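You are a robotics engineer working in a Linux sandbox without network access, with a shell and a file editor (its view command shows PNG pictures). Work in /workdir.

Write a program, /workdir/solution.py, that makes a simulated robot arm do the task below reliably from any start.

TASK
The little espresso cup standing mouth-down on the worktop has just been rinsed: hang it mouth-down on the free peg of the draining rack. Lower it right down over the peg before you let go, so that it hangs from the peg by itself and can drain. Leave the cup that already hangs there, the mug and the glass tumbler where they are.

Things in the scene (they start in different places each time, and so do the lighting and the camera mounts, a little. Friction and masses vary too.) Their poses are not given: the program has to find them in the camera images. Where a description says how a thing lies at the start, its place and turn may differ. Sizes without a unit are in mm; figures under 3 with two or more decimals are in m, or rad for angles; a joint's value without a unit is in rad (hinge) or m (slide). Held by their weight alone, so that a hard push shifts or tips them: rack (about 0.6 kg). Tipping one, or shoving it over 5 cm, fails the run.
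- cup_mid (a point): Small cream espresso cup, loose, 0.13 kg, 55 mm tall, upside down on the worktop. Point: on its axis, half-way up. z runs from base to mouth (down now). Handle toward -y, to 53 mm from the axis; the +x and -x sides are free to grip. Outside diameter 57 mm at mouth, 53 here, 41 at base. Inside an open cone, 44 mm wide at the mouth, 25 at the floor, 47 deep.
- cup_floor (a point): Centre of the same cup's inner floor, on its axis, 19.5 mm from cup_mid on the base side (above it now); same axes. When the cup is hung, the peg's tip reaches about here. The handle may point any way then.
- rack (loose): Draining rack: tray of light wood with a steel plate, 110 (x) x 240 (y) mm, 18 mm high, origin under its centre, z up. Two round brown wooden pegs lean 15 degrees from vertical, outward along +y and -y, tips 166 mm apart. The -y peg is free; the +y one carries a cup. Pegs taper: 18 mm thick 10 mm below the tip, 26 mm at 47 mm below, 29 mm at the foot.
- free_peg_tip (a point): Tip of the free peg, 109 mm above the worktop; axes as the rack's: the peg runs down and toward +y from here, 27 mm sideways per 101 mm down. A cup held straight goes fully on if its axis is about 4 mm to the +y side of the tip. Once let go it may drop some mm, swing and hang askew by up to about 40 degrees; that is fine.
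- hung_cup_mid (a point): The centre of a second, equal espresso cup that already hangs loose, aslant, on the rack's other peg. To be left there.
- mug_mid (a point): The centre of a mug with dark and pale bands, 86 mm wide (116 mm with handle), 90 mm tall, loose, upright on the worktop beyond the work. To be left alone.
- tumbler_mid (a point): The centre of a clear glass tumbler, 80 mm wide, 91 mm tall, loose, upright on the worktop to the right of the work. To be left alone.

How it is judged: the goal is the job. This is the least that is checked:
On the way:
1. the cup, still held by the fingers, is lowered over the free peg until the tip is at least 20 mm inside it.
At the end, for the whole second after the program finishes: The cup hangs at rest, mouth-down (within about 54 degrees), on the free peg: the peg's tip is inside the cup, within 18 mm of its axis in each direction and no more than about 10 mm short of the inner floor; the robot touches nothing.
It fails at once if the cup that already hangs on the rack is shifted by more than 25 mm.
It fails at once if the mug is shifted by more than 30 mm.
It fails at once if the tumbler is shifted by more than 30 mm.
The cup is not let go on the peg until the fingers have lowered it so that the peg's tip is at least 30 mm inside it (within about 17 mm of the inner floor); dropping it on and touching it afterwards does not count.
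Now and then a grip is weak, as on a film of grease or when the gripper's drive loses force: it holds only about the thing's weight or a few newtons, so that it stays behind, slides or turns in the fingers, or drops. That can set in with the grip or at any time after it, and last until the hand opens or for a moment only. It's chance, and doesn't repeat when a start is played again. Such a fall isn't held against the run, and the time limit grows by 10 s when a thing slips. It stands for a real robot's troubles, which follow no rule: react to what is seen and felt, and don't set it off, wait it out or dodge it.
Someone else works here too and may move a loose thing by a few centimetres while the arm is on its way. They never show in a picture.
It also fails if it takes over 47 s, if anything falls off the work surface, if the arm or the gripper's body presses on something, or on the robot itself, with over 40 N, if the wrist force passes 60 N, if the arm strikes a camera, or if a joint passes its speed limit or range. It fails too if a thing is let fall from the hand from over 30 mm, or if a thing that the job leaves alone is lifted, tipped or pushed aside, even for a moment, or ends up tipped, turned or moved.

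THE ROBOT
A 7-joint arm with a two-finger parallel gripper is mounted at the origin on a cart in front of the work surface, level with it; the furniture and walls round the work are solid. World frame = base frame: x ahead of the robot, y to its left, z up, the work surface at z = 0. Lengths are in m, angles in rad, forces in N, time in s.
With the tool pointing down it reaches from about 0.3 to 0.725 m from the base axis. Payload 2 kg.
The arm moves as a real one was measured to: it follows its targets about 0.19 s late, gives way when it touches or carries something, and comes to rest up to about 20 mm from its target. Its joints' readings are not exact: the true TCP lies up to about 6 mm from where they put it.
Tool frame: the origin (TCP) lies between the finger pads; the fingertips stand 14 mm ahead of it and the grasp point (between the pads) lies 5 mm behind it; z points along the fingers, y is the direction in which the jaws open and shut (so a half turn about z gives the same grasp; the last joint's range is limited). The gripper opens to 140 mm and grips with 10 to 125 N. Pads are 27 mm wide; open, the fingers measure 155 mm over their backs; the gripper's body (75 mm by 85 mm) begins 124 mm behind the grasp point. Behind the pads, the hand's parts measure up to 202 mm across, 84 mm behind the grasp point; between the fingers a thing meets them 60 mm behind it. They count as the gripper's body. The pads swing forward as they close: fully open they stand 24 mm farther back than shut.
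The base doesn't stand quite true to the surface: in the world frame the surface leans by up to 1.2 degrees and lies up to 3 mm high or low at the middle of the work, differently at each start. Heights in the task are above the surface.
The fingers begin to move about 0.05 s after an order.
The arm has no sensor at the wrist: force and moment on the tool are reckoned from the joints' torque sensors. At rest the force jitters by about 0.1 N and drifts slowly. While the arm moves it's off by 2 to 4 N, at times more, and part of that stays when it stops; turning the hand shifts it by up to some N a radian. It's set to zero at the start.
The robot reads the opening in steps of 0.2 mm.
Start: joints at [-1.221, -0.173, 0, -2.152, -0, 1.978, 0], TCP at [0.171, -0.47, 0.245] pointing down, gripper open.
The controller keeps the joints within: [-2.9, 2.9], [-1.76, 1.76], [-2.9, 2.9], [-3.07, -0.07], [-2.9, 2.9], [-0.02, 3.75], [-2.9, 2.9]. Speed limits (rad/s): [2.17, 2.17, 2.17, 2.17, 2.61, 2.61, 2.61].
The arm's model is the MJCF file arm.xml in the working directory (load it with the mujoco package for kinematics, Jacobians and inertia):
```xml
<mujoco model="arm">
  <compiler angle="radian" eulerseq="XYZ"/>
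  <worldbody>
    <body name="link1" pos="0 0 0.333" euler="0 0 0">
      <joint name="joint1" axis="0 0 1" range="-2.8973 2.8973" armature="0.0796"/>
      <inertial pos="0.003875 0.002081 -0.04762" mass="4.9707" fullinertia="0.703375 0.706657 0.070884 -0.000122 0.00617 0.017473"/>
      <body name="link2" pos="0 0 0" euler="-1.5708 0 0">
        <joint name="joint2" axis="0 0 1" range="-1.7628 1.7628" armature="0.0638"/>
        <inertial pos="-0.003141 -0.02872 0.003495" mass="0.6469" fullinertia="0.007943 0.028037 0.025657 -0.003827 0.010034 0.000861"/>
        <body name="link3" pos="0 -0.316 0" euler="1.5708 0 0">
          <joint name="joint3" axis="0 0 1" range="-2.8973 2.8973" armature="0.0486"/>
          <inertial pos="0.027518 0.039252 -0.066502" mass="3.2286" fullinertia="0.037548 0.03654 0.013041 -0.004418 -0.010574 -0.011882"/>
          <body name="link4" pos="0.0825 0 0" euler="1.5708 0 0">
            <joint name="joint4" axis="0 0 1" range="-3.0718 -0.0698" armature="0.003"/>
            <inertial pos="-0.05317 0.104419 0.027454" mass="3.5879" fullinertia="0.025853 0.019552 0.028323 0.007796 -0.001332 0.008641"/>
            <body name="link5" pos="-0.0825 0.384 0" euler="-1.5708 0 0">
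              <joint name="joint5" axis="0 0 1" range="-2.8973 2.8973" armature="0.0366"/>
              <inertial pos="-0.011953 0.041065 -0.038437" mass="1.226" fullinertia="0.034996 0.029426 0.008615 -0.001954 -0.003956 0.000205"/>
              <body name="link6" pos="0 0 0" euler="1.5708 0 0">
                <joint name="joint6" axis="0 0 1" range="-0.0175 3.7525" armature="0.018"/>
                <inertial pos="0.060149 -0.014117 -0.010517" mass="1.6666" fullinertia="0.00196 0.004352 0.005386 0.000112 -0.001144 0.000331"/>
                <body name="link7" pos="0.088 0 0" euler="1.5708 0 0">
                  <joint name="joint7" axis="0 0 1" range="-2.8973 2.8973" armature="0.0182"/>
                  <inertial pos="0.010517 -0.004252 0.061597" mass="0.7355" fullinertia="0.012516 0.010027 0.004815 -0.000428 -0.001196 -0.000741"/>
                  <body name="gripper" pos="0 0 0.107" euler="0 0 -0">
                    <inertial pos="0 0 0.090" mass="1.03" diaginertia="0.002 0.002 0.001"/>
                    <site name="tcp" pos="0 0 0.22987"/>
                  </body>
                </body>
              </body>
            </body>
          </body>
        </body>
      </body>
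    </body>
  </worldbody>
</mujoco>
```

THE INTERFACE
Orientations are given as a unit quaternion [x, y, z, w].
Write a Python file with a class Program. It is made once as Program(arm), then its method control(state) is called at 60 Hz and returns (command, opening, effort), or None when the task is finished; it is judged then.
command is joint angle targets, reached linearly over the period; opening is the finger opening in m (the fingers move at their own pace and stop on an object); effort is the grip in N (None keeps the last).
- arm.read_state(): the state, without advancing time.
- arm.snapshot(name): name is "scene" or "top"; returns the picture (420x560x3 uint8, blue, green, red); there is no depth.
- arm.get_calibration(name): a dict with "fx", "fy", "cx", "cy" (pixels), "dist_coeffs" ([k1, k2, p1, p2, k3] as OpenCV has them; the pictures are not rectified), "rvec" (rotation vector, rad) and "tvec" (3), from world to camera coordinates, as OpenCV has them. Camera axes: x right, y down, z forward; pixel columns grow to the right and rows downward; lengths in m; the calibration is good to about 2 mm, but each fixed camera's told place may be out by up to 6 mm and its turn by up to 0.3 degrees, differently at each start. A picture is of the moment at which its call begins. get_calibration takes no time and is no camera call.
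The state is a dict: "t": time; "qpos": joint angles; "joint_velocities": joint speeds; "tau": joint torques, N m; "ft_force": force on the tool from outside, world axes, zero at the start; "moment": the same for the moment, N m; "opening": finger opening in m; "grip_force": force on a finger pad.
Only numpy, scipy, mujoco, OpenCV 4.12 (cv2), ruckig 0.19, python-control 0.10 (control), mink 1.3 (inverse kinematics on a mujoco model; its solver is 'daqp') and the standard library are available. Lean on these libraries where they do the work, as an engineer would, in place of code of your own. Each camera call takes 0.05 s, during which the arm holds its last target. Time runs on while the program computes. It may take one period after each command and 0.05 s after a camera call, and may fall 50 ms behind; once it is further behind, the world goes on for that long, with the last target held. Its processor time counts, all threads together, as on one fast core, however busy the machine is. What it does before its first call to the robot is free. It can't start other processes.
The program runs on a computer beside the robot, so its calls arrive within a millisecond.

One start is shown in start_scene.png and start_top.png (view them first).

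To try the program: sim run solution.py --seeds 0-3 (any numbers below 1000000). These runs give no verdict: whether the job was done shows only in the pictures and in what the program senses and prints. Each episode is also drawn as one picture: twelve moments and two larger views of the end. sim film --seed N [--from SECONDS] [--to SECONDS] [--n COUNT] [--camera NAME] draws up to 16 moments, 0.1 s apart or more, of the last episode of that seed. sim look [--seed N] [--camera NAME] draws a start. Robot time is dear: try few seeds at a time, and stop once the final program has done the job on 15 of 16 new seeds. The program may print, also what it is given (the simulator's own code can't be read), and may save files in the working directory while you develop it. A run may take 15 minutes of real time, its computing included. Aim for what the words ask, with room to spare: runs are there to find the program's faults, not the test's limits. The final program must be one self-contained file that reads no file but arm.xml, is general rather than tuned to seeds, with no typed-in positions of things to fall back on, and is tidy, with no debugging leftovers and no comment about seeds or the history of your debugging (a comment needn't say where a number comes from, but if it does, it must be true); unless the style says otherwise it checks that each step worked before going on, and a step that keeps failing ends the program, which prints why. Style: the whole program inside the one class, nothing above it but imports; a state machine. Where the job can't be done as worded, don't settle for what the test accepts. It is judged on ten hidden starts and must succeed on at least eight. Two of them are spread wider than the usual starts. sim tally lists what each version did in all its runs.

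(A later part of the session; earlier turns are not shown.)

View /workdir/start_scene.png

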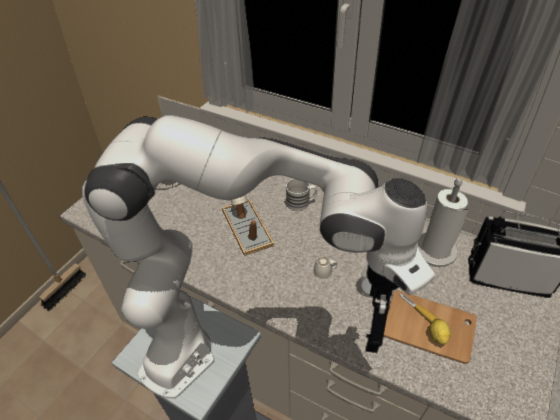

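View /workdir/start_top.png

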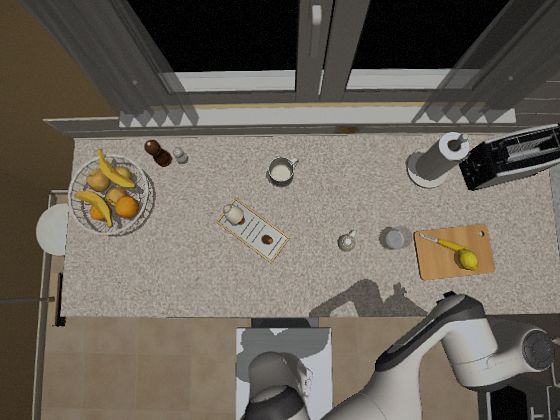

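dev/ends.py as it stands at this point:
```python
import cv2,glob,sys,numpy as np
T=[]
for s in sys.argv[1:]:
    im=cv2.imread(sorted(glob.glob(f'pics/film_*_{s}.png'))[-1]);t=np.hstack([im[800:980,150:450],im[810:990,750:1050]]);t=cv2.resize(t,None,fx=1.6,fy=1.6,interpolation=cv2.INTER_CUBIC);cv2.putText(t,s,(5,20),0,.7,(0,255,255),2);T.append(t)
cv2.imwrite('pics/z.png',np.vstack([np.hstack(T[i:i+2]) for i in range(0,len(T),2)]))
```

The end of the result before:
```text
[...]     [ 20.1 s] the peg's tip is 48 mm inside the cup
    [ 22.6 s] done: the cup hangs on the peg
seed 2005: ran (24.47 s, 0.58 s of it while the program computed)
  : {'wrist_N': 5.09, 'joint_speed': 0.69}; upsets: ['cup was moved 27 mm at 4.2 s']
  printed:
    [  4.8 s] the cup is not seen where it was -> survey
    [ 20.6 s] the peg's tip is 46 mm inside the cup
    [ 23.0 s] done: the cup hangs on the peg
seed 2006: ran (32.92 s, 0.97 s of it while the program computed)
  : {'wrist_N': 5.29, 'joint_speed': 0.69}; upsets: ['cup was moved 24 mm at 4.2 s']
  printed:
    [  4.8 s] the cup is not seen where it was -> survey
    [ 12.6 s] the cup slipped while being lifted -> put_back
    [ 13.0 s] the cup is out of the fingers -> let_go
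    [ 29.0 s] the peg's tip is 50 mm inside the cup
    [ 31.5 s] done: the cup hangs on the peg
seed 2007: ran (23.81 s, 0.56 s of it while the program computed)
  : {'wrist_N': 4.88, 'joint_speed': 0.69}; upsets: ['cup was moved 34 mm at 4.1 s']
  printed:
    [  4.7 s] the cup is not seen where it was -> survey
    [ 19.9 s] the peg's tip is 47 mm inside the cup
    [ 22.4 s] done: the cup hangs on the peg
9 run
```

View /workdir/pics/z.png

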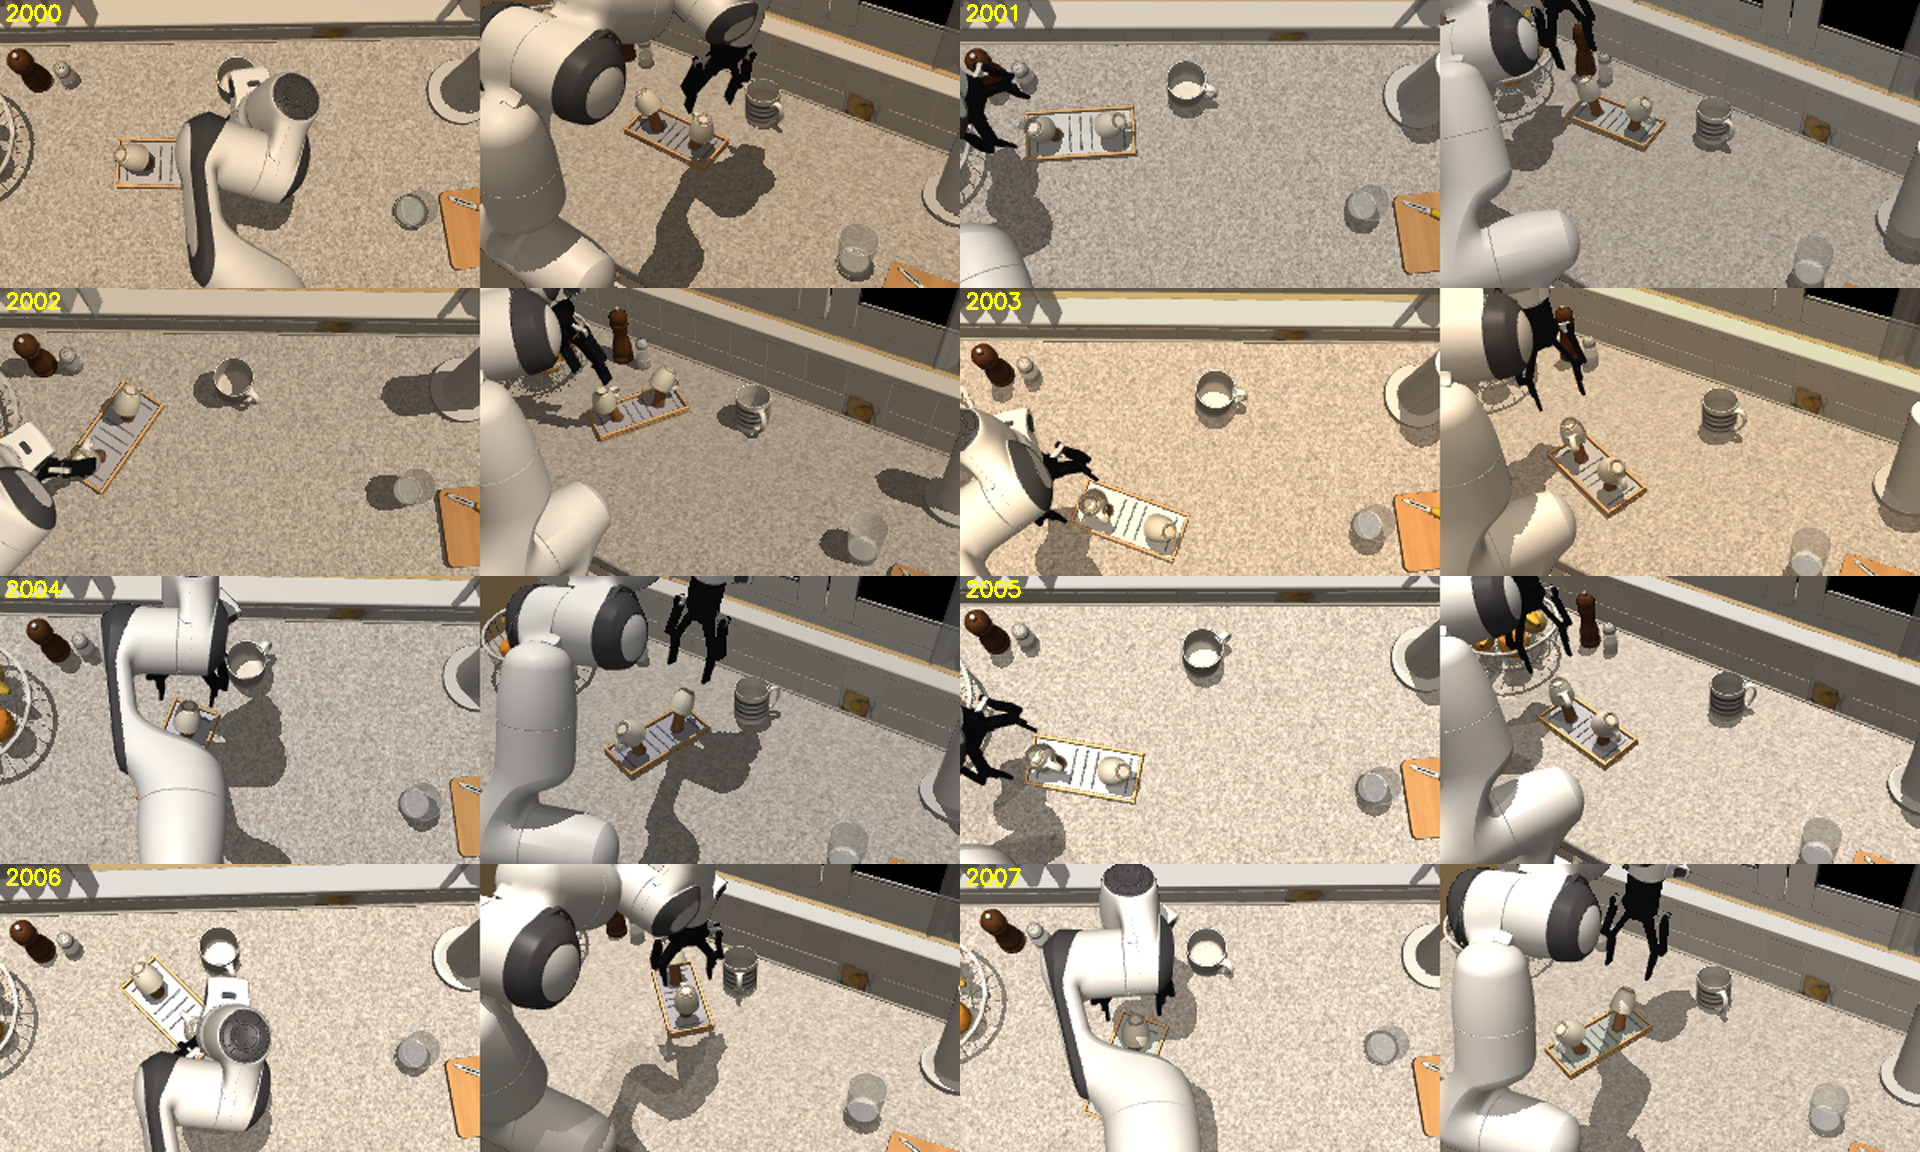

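```bash
cd /workdir; sim run solution.py --seeds 2008-2015 | sed 's/peaks (forces smoothed over 0.04 s; joint_speed as a share of its limit)//' | grep -v drawn| tee -a dev/final2.log; python dev/ends.py $(seq 2008 2015); sim tally | tail -8; sed -n '495,800p' solution.py
```

View /workdir/pics/z.png

```text
seed 2008: ran (20.17 s, 0.42 s of it while the program computed)
  : {'wrist_N': 4.38, 'joint_speed': 0.69}
  printed:
    [ 16.2 s] the peg's tip is 49 mm inside the cup
    [ 18.7 s] done: the cup hangs on the peg
seed 2009: ran (23.57 s, 0.74 s of it while the program computed)
  : {'wrist_N': 6.21, 'joint_speed': 0.69}; upsets: ['cup was moved 31 mm at 4.1 s']
  printed:
    [  4.7 s] the cup is not seen where it was -> survey
    [ 19.6 s] the peg's tip is 46 mm inside the cup
    [ 22.1 s] done: the cup hangs on the peg
seed 2010: ran (19.6 s, 0.38 s of it while the program computed)
  : {'wrist_N': 6.05, 'joint_speed': 0.69}
  printed:
    [ 15.7 s] the peg's tip is 48 mm inside the cup
    [ 18.2 s] done: the cup hangs on the peg
seed 2011: ran (24.27 s, 0.67 s of it while the program computed)
  : {'wrist_N': 6.73, 'joint_speed': 0.69}; upsets: ['cup was moved 30 mm at 4.2 s']
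  printed:
    [  4.9 s] the cup is not seen where it was -> survey
    [ 20.4 s] the peg's tip is 47 mm inside the cup
    [ 22.8 s] done: the cup hangs on the peg
seed 2012: ran (19.54 s, 0.33 s of it while the program computed)
  : {'wrist_N': 4.65, 'joint_speed': 0.73}
  printed:
    [ 15.6 s] the peg's tip is 50 mm inside the cup
    [ 18.1 s] done: the cup hangs on the peg
seed 2013: ran (25.58 s, 0.63 s of it while the program computed)
  : {'wrist_N': 5.23, 'joint_speed': 0.69}; upsets: ['cup was moved 24 mm at 4.0 s']
  printed:
    [  4.7 s] the cup is not seen where it was -> survey
    [ 21.7 s] the peg's tip is 48 mm inside the cup
    [ 24.2 s] done: the cup hangs on the peg
seed 2014: ran (23.03 s, 0.67 s of it while the program computed)
  : {'wrist_N': 3.96, 'joint_speed': 0.69}; upsets: ['cup was moved 28 mm at 3.9 s']
  printed:
    [  4.6 s] the cup is not seen where it was -> survey
    [ 19.1 s] the peg's tip is 47 mm inside the cup
    [ 21.6 s] done: the cup hangs on the peg
seed 2015: ran (23.7 s, 0.55 s of it while the program computed)
  : {'wrist_N': 5.3, 'joint_speed': 0.69}; upsets: ['cup was moved 31 mm at 3.7 s']
  printed:
    [  4.4 s] the cup is not seen where it was -> survey
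    [ 19.8 s] the peg's tip is 50 mm inside the cup
    [ 22.3 s] done: the cup hangs on the peg
8 run
version 11, dev/inj.py: 1 runs, on seeds 12; peak wrist force 4 N, highest fall 0 mm, largest shift of a thing to be left alone 0 mm
version 12, dev/inj.py: 1 runs, on seeds 14; peak wrist force 5 N, highest fall 0 mm, largest shift of a thing to be left alone 0 mm
version 13, dev/inj.py: 1 runs, on seeds 17; peak wrist force 10 N, highest fall 28 mm, largest shift of a thing to be left alone 2 mm
version 14, dev/inj.py: 1 runs, on seeds 19; peak wrist force 5 N, highest fall 111 mm, largest shift of a thing to be left alone 1 mm
version 15, dev/inj.py: 1 runs, on seeds 24; peak wrist force 5 N, highest fall 0 mm, largest shift of a thing to be left alone 0 mm
version 16, dev/inj.py: 1 runs, on seeds 25; peak wrist force 5 N, highest fall 23 mm, largest shift of a thing to be left alone 0 mm
version 17, solution.py: 8 runs, on seeds 1000-1007; peak wrist force 6 N, highest fall 59 mm, largest shift of a thing to be left alone 0 mm
version 18, solution.py as it stands: 17 runs, on seeds 1006,2000-2015; peak wrist force 7 N, highest fall 1 mm, largest shift of a thing to be left alone 1 mm

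    def build_kinematics(self):
        self.model = mujoco.MjModel.from_xml_path("arm.xml")
        self.model.opt.gravity[:] = 0  # the arm's own controller carries the weight
        self.data = mujoco.MjData(self.model)
        self.configuration = mink.Configuration(self.model)
        self.tool_task = mink.FrameTask("tcp", "site", position_cost=1.0, orientation_cost=0.5, lm_damping=0.05)
        self.elbow_task = mink.PostureTask(self.model, cost=np.array([0, 0, 0.1, 0, 0, 0, 0]))
        self.ik_limits = [mink.ConfigurationLimit(self.model)]
        self.joint_range = self.model.jnt_range + [0.09, -0.09]
        self.joint_range[3, 1] = -0.68  # keeps the elbow from stretching out

    def tool_pose(self, q):
        self.data.qpos[:] = q
        mujoco.mj_kinematics(self.model, self.data)
        site = self.data.site("tcp")
        return site.xpos.copy(), Rotation.from_matrix(site.xmat.reshape(3, 3))

    def solve(self, position, turn, q, steps):
        """Joint angles for a tool pose, starting from q and keeping its third joint, and whether they reach it."""
        self.configuration.update(q)
        self.elbow_task.set_target(q)
        self.tool_task.set_target(mink.SE3(np.r_[turn.as_quat(scalar_first=True), position]))
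        for _ in range(steps):
            step = mink.solve_ik(self.configuration, [self.tool_task, self.elbow_task], 1.0, "daqp",
                                 damping=1e-6, limits=self.ik_limits)
            self.configuration.integrate_inplace(step, 1.0)
            if np.abs(step).max() < 1e-4:
                break
        q = self.configuration.q.copy()
        within = np.all((q > self.joint_range[:, 0]) & (q < self.joint_range[:, 1]))
        return q, within and np.abs(self.tool_task.compute_error(self.configuration)).max() < 1e-3

    def first_guess(self, position, turn):
        bearing = np.arctan2(position[1], position[0])
        x, y, _ = turn.apply([1, 0, 0])
        return np.array([bearing, 0.3, 0, -2.0, 0, 2.3, (bearing - np.arctan2(y, x) + np.pi) % (2 * np.pi) - np.pi])

    def solve_afresh(self, position, turn):
        return self.solve(position, turn, np.clip(self.first_guess(position, turn), *self.joint_range.T), steps=25)

    def servo(self):
        """Joint targets that make the lagging, sticky arm follow q_ref: feed-forward and PI."""
        refs = self.past_refs
        refs.append(self.q_ref)
        velocity = (refs[-1] - refs[-2]) / self.DT
        acceleration = np.clip((refs[-1] - 2 * refs[-2] + refs[-3]) / self.DT ** 2, -6, 6)
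        error = refs[1] - self.sensed["qpos"]  # against the reference that is due now, after the dead time
        error_rate = (refs[1] - refs[0]) / self.DT - self.sensed["joint_velocities"]

        self.data.qpos[:], self.data.qvel[:], self.data.qacc[:] = self.q_ref, velocity, acceleration
        mujoco.mj_inverse(self.model, self.data)
        jac = np.zeros((6, 7))
        mujoco.mj_jacBody(self.model, self.data, jac[:3], jac[3:], self.model.body("gripper").id)
        stiffness = self.JOINT_STIFFNESS + jac.T @ self.FLANGE_STIFFNESS @ jac
        damping = self.JOINT_DAMPING + jac.T @ self.FLANGE_DAMPING @ jac

        self.integral = np.clip(self.integral + 5 * self.DT * stiffness @ np.clip(error, -0.01, 0.01), -3, 3)
        torque = (self.data.qfrc_inverse + damping @ velocity + self.integral
                  + 0.85 * self.JOINT_FRICTION * np.tanh(velocity / 0.005))
        feedback = np.clip(error + 0.05 * error_rate, -0.03, 0.03)
        return np.clip(self.q_ref + np.linalg.solve(stiffness, torque) + feedback, *self.model.jnt_range.T)

    def wait(self, seconds):
        for _ in range(round(seconds / self.DT)):
            yield

    def profile(self, start, goal, speed, acceleration, stop):
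        """Yields the points of a smooth straight motion, and brakes once stop() holds."""
        count = len(start)
        request, path = InputParameter(count), Trajectory(count)
        request.current_position, request.target_position = list(start), list(goal)
        request.max_velocity = list(np.broadcast_to(speed, count))
        request.max_acceleration = list(np.broadcast_to(acceleration, count))
        request.max_jerk = list(np.broadcast_to(acceleration, count) * 8)
        request.synchronization = Synchronization.Phase
        Ruckig(count).calculate(request, path)
        for time in np.arange(self.DT, path.duration + self.DT, self.DT):
            point, velocity, _ = map(np.array, path.at_time(min(time, path.duration)))
            yield point
            if stop is not None and stop():
                for share in np.linspace(1, 0, 2 + int(np.max(np.abs(velocity) / acceleration) / 3 / self.DT)):
                    point = point + share * velocity * self.DT
                    yield point
                return

    def move_joints(self, goal, speed=1.0, straight=False, stop=None):
        """A move in joint space, bent if asked so that the TCP goes straight. Returns whether stop() ended it."""
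        if stop is not None and stop():
            return True
        nodes = np.linspace(self.q_ref, goal, 13)
        if straight:
            line = np.linspace(self.tool_pose(self.q_ref)[0], self.tool_pose(goal)[0], len(nodes))
            nodes = [self.solve(point, self.tool_pose(q)[1], q, steps=25)[0] for point, q in zip(line, nodes)]
        lengths = np.cumsum(np.linalg.norm(np.diff(nodes, axis=0) / self.JOINT_SPEEDS, axis=1) + 1e-6)
        shares = np.r_[0, lengths / lengths[-1]]
        path = CubicSpline(shares, nodes)
        rate = speed / max(np.max(np.abs(path(shares, 1)) / self.JOINT_SPEEDS), 1e-3)
        for share, in self.profile([0.0], [1.0], rate, 2.2 * rate, stop):
            self.q_ref = path(share)
            yield
        yield from self.wait(0.2)
        return stop is not None and stop()

    def move_tool(self, position, turn, speed, stop=None):
        """A straight move of the TCP. Returns whether stop() ended it."""
        if stop is not None and stop():
            return True
        start, start_turn = self.tool_pose(self.q_ref)
        goal = np.r_[position, (turn * start_turn.inv()).as_rotvec()]
        limits = np.array([speed] * 3 + [0.8] * 3)
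        for point in self.profile(np.r_[start, 0, 0, 0], goal, limits, 4 * limits, stop):
            self.q_ref = self.solve(point[:3], Rotation.from_rotvec(point[3:]) * start_turn, self.q_ref, steps=3)[0]
            yield
        return stop is not None and stop()

    def move_fingers(self, goal, speed):
        while self.opening != goal:
            self.opening = float(np.clip(goal, self.opening - speed * self.DT, self.opening + speed * self.DT))
            yield

    def hold_still(self):
        """Stop where the arm is, and so stop pressing."""
        self.q_ref = (self.past_refs[0] + self.sensed["qpos"]) / 2
        self.past_refs.extend([self.q_ref] * self.past_refs.maxlen)
        yield from self.wait(0.2)

    def force(self):
        return np.mean(self.forces, axis=0)

    def touch_sensor(self, newtons):
        """A test for something pushing the tool upward by so much more than now."""
        rest = self.force()[2]
        return lambda: self.force()[2] - rest > newtons

    def width(self):
        return self.sensed["opening"] + self.PAD_GIVE * self.sensed["grip_force"]

    def lost(self):
        return self.width() < self.LOST

    def slipping(self):
        return self.sensed["grip_force"] < 0.7 * self.GRIP_FORCE or abs(self.width() - self.held_width) > self.SLIP

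    def slide(self):
        """How far the cup has slid down in the fingers, going by how much narrower it is there."""
        if self.held_width - self.width() < self.SLIP:
            return 0.0
        heights, radii = np.transpose(self.CUP_PROFILE_MM) / 1e3
        radius = np.interp(self.grasp.height, heights, radii) - (self.held_width - self.width()) / 2
        return np.interp(-radius, -radii, heights) - self.grasp.height

    @staticmethod
    def yawed(angle):
        return Rotation.from_rotvec([0, 0, angle])

    @staticmethod
    def fingertip(opening):
        """How far the fingertips stand ahead of the TCP; they swing on links 100 mm long."""
        return 0.014 - 0.1 + np.sqrt(0.1 ** 2 - (opening / 2 - 0.005) ** 2)

    # ------------------------------------------------------------------ estimation

    def estimate(self, name):
        return self.mean[self.block[name]].copy()

    def loosen(self, name, spread):
        self.cov[self.block[name], self.block[name]] += spread ** 2 * np.eye(3)

    def constrain(self, terms, value, noise):
        """Kalman update with: sum of matrix @ block over the terms = value."""
        rows = np.zeros((len(value), len(self.mean)))
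        for name, matrix in terms.items():
            rows[:, self.block[name]] = matrix
        gain = np.linalg.solve(rows @ self.cov @ rows.T + noise ** 2 * np.eye(len(value)), rows @ self.cov).T
        self.mean += gain @ (value - rows @ self.mean)
        self.cov -= gain @ rows @ self.cov

    def stand_on_worktop(self, name, near):
        """Forget where a thing was, except that it stands on the worktop."""
        self.mean[self.block[name]] = near
        self.loosen(name, 0.3)
        self.constrain({name: self.UP, "worktop": [-1, 0.55 - near[0], -near[1]]}, np.zeros(1), 0.0003)

    def on_line_of_sight(self, view, match, terms, offset):
        """Update with: offset + sum of matrix @ block lies on the match's ray."""
        across = null_space(match.ray[None]).T
        terms = {name: across @ matrix for name, matrix in {**terms, view.name: -np.eye(3)}.items()}
        self.constrain(terms, across @ (view.told_eye - offset), self.SIGHT_NOISE)
        view.eye = view.told_eye + self.estimate(view.name)

    def take_cup_in_hand(self):
        """The jaws centre the cup between them and leave it as it stood in the other two directions."""
        position, turn = self.tool_pose(self.sensed["qpos"])
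        kept = np.diag([1.0, 0, 1]) @ turn.as_matrix().T
        self.loosen("held", 0.3)
        self.constrain({"held": -np.eye(3), "cup": kept, "hand": -kept}, kept @ position, 0.0008)
        self.held_turn = turn.inv() * self.cup_turn

    # ------------------------------------------------------------------ finding things

    def find_rack(self, top, scene):
        """Search the top picture for the tray's wooden rim, then fit the whole rack in both pictures."""
        warmth, places = self.plan_view(top, top.warmth, 0.018, 0.004)
        warmth = cv2.GaussianBlur(np.clip(warmth - np.median(warmth), -0.1, 0.3), (0, 0), 0.8)
        half = 35
        steps = np.arange(-half, half + 1) * 0.004
        offsets = steps[:, None] + 1j * steps
        finds = []
        for yaw in np.radians(np.arange(0, 180, 4)):
            local = offsets * np.exp(-1j * yaw)
            off_rim = np.maximum(abs(local.real) - 0.052, abs(local.imag) - 0.117)
            ridge = np.exp(-(off_rim / 0.005) ** 2) - 0.4 * np.exp(-(off_rim / 0.0125) ** 2)
            _, score, _, (col, row) = cv2.minMaxLoc(cv2.matchTemplate(warmth, np.float32(ridge), cv2.TM_CCORR))
            finds.append((score, yaw, places[row + half, col + half]))
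        _, yaw, place = max(finds, key=lambda find: find[0])
        if self.rack_yaw is None:  # the end with a bare peg fits better
            yaw = max((yaw, yaw + np.pi), key=lambda end: self.match_rack(top, place, end, 3).score)
        elif np.cos(yaw - self.rack_yaw) < 0:
            yaw += np.pi
        match, yaw = self.fit_rack(top, place, yaw, np.radians(2), 3)
        if match.score < self.RACK_SEEN:
            return False
        self.rack_yaw = yaw
        self.stand_on_worktop("rack", place)
        self.on_line_of_sight(top, match, {"rack": np.eye(3)}, match.lever)
        match = self.match_rack(scene, self.estimate("rack"), yaw, 8)
        if match.score > self.RACK_SEEN:
            self.on_line_of_sight(scene, match, {"rack": np.eye(3)}, match.lever)
        return True

    def find_cup(self, top, scene):
        """Search the top picture for the base (a pale disc in a tan ring), then fit the whole cup."""
        grey, places = self.plan_view(top, top.grey, 0.053, 0.002)
        warmth, _ = self.plan_view(top, top.warmth, 0.053, 0.002)
        radius = np.hypot(*np.mgrid[-9:10, -9:10]) * 0.002
        base = np.float32(radius < 0.016)
        disc = np.clip((0.0115 - radius) / 0.003, 0, 1)
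        kernel = np.float32((disc - np.average(disc, weights=base)) * base)
        mean, square = (cv2.filter2D(layer, -1, base / base.sum()) for layer in (grey, grey ** 2))
        likeness = cv2.filter2D(grey, -1, kernel) / np.sqrt(np.maximum(square - mean ** 2, 1))
        scores = cv2.filter2D(np.log(grey + 10) - warmth, -1, kernel) * np.maximum(likeness, 0) ** 2
        scores[self.over_rack(places)] = 0

        finds = []
        for _ in range(5):
            _, _, _, (col, row) = cv2.minMaxLoc(scores)
            cv2.circle(scores, (col, row), 12, 0, -1)
            place = self.match_cup(top, places[row, col], Rotation.identity(), 2).place
            turn = self.yawed(self.handle_bearing(top, place, np.linspace([0.025, 0.045], [0.041, 0.037], 5), 0.011))
            seen = [self.match_cup(view, place, turn, reach) for view, reach in ((top, 2), (scene, 5))]
            finds.append((seen[0].score + 0.5 * seen[1].score, place, turn, seen))
        _, place, turn, seen = max(finds, key=lambda find: find[0])
        if seen[0].score < self.CUP_SEEN:
            return False
        self.cup_turn = turn
        self.stand_on_worktop("cup", place)
        self.on_line_of_sight(top, seen[0], {"cup": np.eye(3)}, seen[0].lever)
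        match = self.match_cup(scene, self.estimate("cup"), turn, 8)
        if match.score > self.CUP_SEEN:
            self.on_line_of_sight(scene, match, {"cup": np.eye(3)}, match.lever)
        return True

    def find_bystanders(self, top):
        """The mug by its rim, the tumbler (on the right) by its rim and bluish foot; kept relative to the camera."""
        warmth, places = self.plan_view(top, top.warmth, 0.008, 0.003)
        free = ~self.over_rack(places) & (np.linalg.norm(places - self.estimate("cup"), axis=2) > 0.06)
        scores = self.circle_scores(top, 0.09, 0.041) * (free & (abs(places[..., 1]) < 0.33))
        mug = places.reshape(-1, 3)[scores.argmax()]
        bearing = self.handle_bearing(top, mug, np.linspace([0.05, 0.072], [0.065, 0.072], 4), 0.013)

        coolness = np.median(warmth) - cv2.blur(warmth, (15, 15))
        scores = self.circle_scores(top, 0.091, 0.039) + self.circle_scores(top, 0.008, 0.031) + 4 * coolness
        scores *= free & (places[..., 1] < -0.1) & (np.linalg.norm(places - mug, axis=2) > 0.08)
        tumbler = places.reshape(-1, 3)[scores.argmax()]
        self.bystanders = {"mug": (mug - top.eye, self.yawed(bearing)), "tumbler": (tumbler - top.eye, self.yawed(0))}

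    def neighbour_poses(self):
        eye = self.calibration("top").eye
        poses = {name: (eye + offset, turn) for name, (offset, turn) in self.bystanders.items()}
        return {"rack": (self.estimate("rack"), self.yawed(self.rack_yaw)), **poses}

    def over_rack(self, places):
        centre = self.estimate("rack")
        local = (places[..., 0] - centre[0] + 1j * (places[..., 1] - centre[1])) * np.exp(-1j * self.rack_yaw)
        return (abs(local.real) < 0.07) & (abs(local.imag) < 0.135)

    def sight_fingers(self, view):
        position, _ = self.tool_pose(self.sensed["qpos"])
        match = self.match_fingers(view)
        if match.score > self.FINGERS_SEEN:
            self.on_line_of_sight(view, match, {"hand": np.eye(3)}, position + match.lever)

    def sight_held_cup(self, view):
        position, turn = self.tool_pose(self.sensed["qpos"])
        mouth, cup_turn = self.held_cup_pose()
        match = self.match_cup(view, mouth - cup_turn.apply(self.slide() * self.UP), cup_turn, 6, self.hand_poses())
        if match.score < self.CUP_SEEN or match.shift > 0.012:
            return False
        if not self.slipping():
            self.on_line_of_sight(view, match, {"hand": np.eye(3), "held": turn.as_matrix()}, position + match.lever)
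        return True

    def sight_rack_from_hover(self, view):
        """Updates the rack's pose; returns how far the peg's tip has moved, or None if the rack is not seen."""
        before = self.peg_tip()
```

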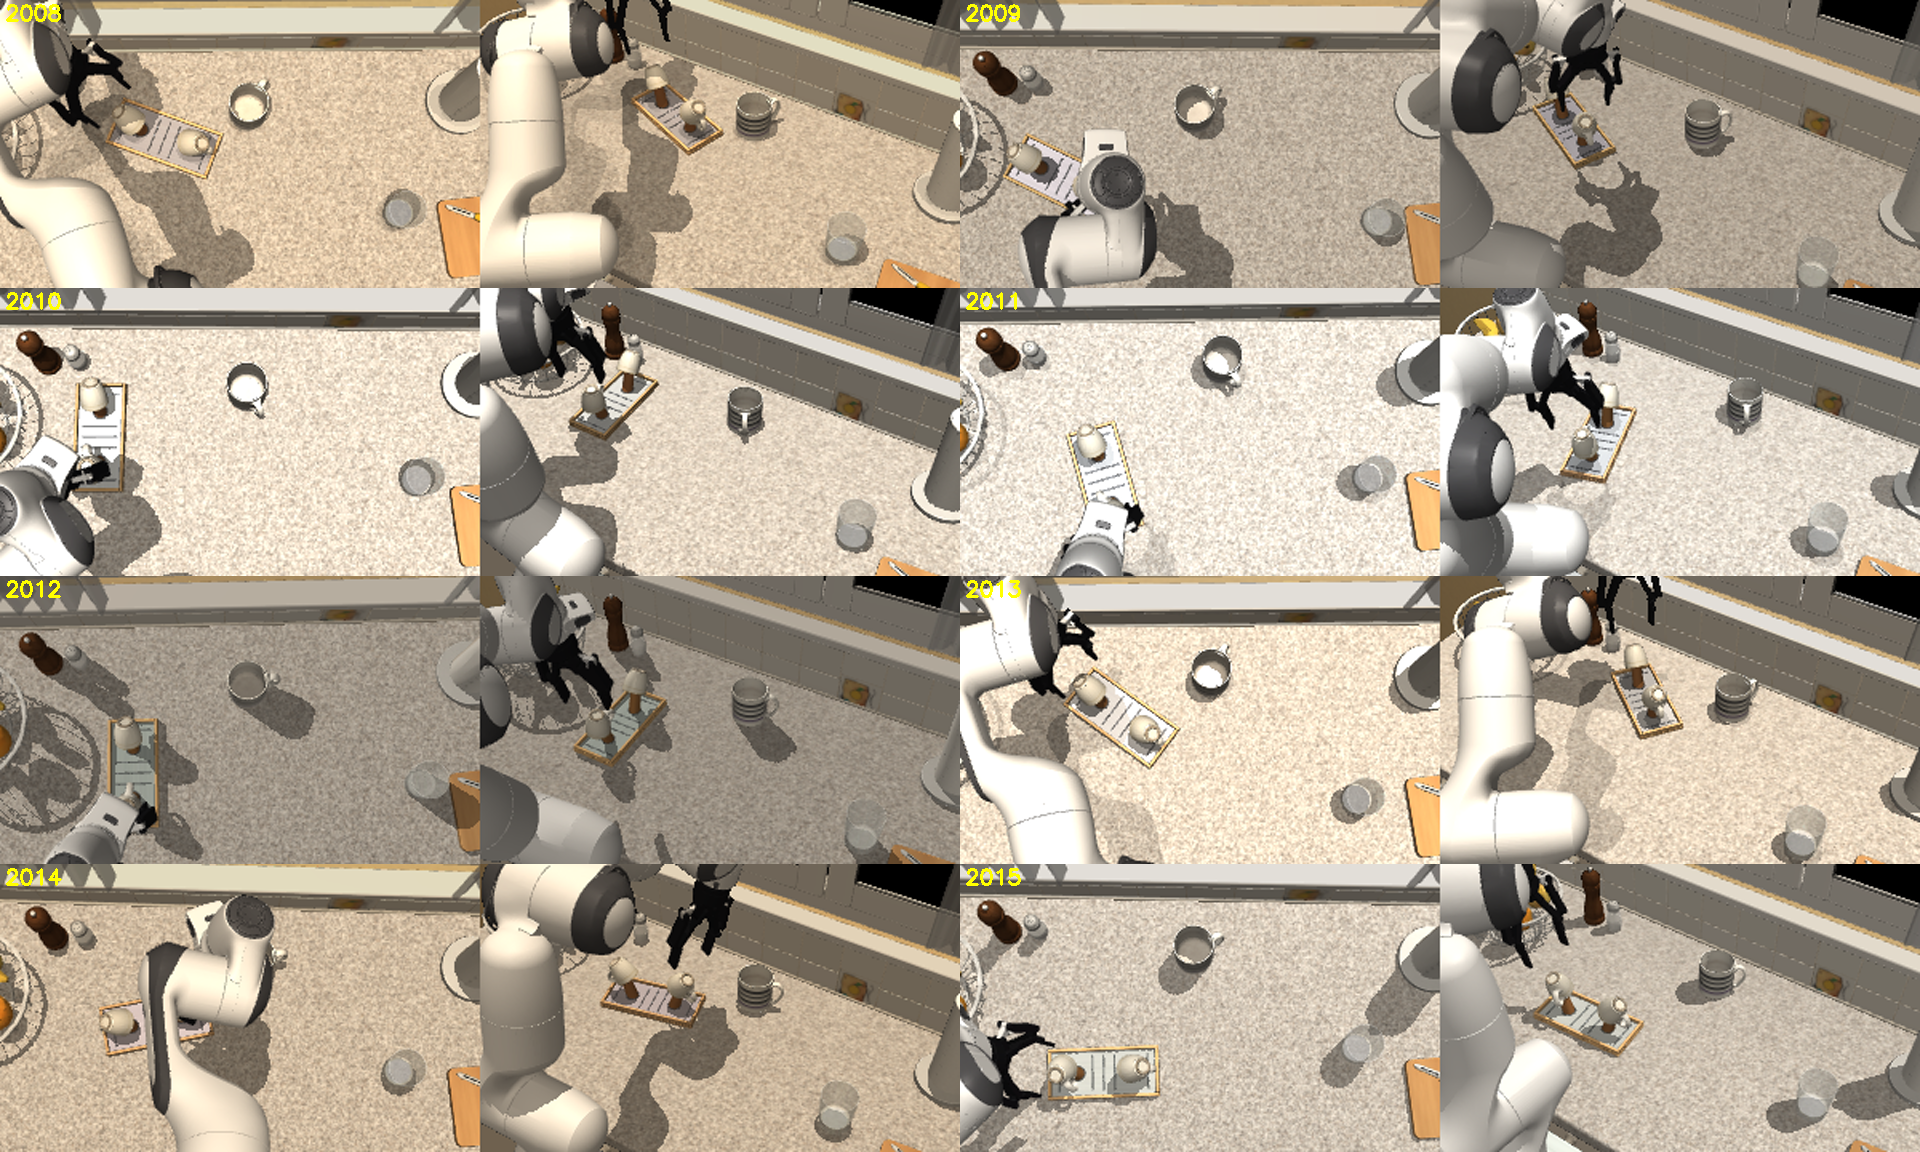

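```bash
cd /workdir; sim tally; grep -nE "seed|debug|TODO|print\(" solution.py; head -14 solution.py; wc -l solution.py
```

```text
versions 1-6: 45 runs
version 7, dev/logged.py: 10 runs, on seeds 6-15; peak wrist force 7 N, highest fall 1 mm, largest shift of a thing to be left alone 0 mm
version 8, dev/logged.py: 12 runs, on seeds 7,9,13,15-23; peak wrist force 8 N, highest fall 0 mm, largest shift of a thing to be left alone 0 mm
version 9, dev/inj.py: 1 runs, on seeds 10; peak wrist force 6 N, highest fall 0 mm, largest shift of a thing to be left alone 1 mm
version 10, dev/inj.py: 1 runs, on seeds 11; peak wrist force 4 N, highest fall 0 mm, largest shift of a thing to be left alone 14 mm
version 11, dev/inj.py: 1 runs, on seeds 12; peak wrist force 4 N, highest fall 0 mm, largest shift of a thing to be left alone 0 mm
version 12, dev/inj.py: 1 runs, on seeds 14; peak wrist force 5 N, highest fall 0 mm, largest shift of a thing to be left alone 0 mm
version 13, dev/inj.py: 1 runs, on seeds 17; peak wrist force 10 N, highest fall 28 mm, largest shift of a thing to be left alone 2 mm
version 14, dev/inj.py: 1 runs, on seeds 19; peak wrist force 5 N, highest fall 111 mm, largest shift of a thing to be left alone 1 mm
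version 15, dev/inj.py: 1 runs, on seeds 24; peak wrist force 5 N, highest fall 0 mm, largest shift of a thing to be left alone 0 mm
version 16, dev/inj.py: 1 runs, on seeds 25; peak wrist force 5 N, highest fall 23 mm, largest shift of a thing to be left alone 0 mm
version 17, solution.py: 8 runs, on seeds 1000-1007; peak wrist force 6 N, highest fall 59 mm, largest shift of a thing to be left alone 0 mm
version 18, solution.py as it stands: 17 runs, on seeds 1006,2000-2015; peak wrist force 7 N, highest fall 1 mm, largest shift of a thing to be left alone 1 mm
138:        print(f"[{self.sensed['t']:5.1f} s] {text}")
from collections import deque
from itertools import product
from types import SimpleNamespace

import cv2
import mink
import mujoco
import numpy as np
from ruckig import InputParameter, Ruckig, Synchronization, Trajectory
from scipy.interpolate import CubicSpline
from scipy.linalg import null_space
from scipy.spatial.transform import Rotation


1070 solution.py
```

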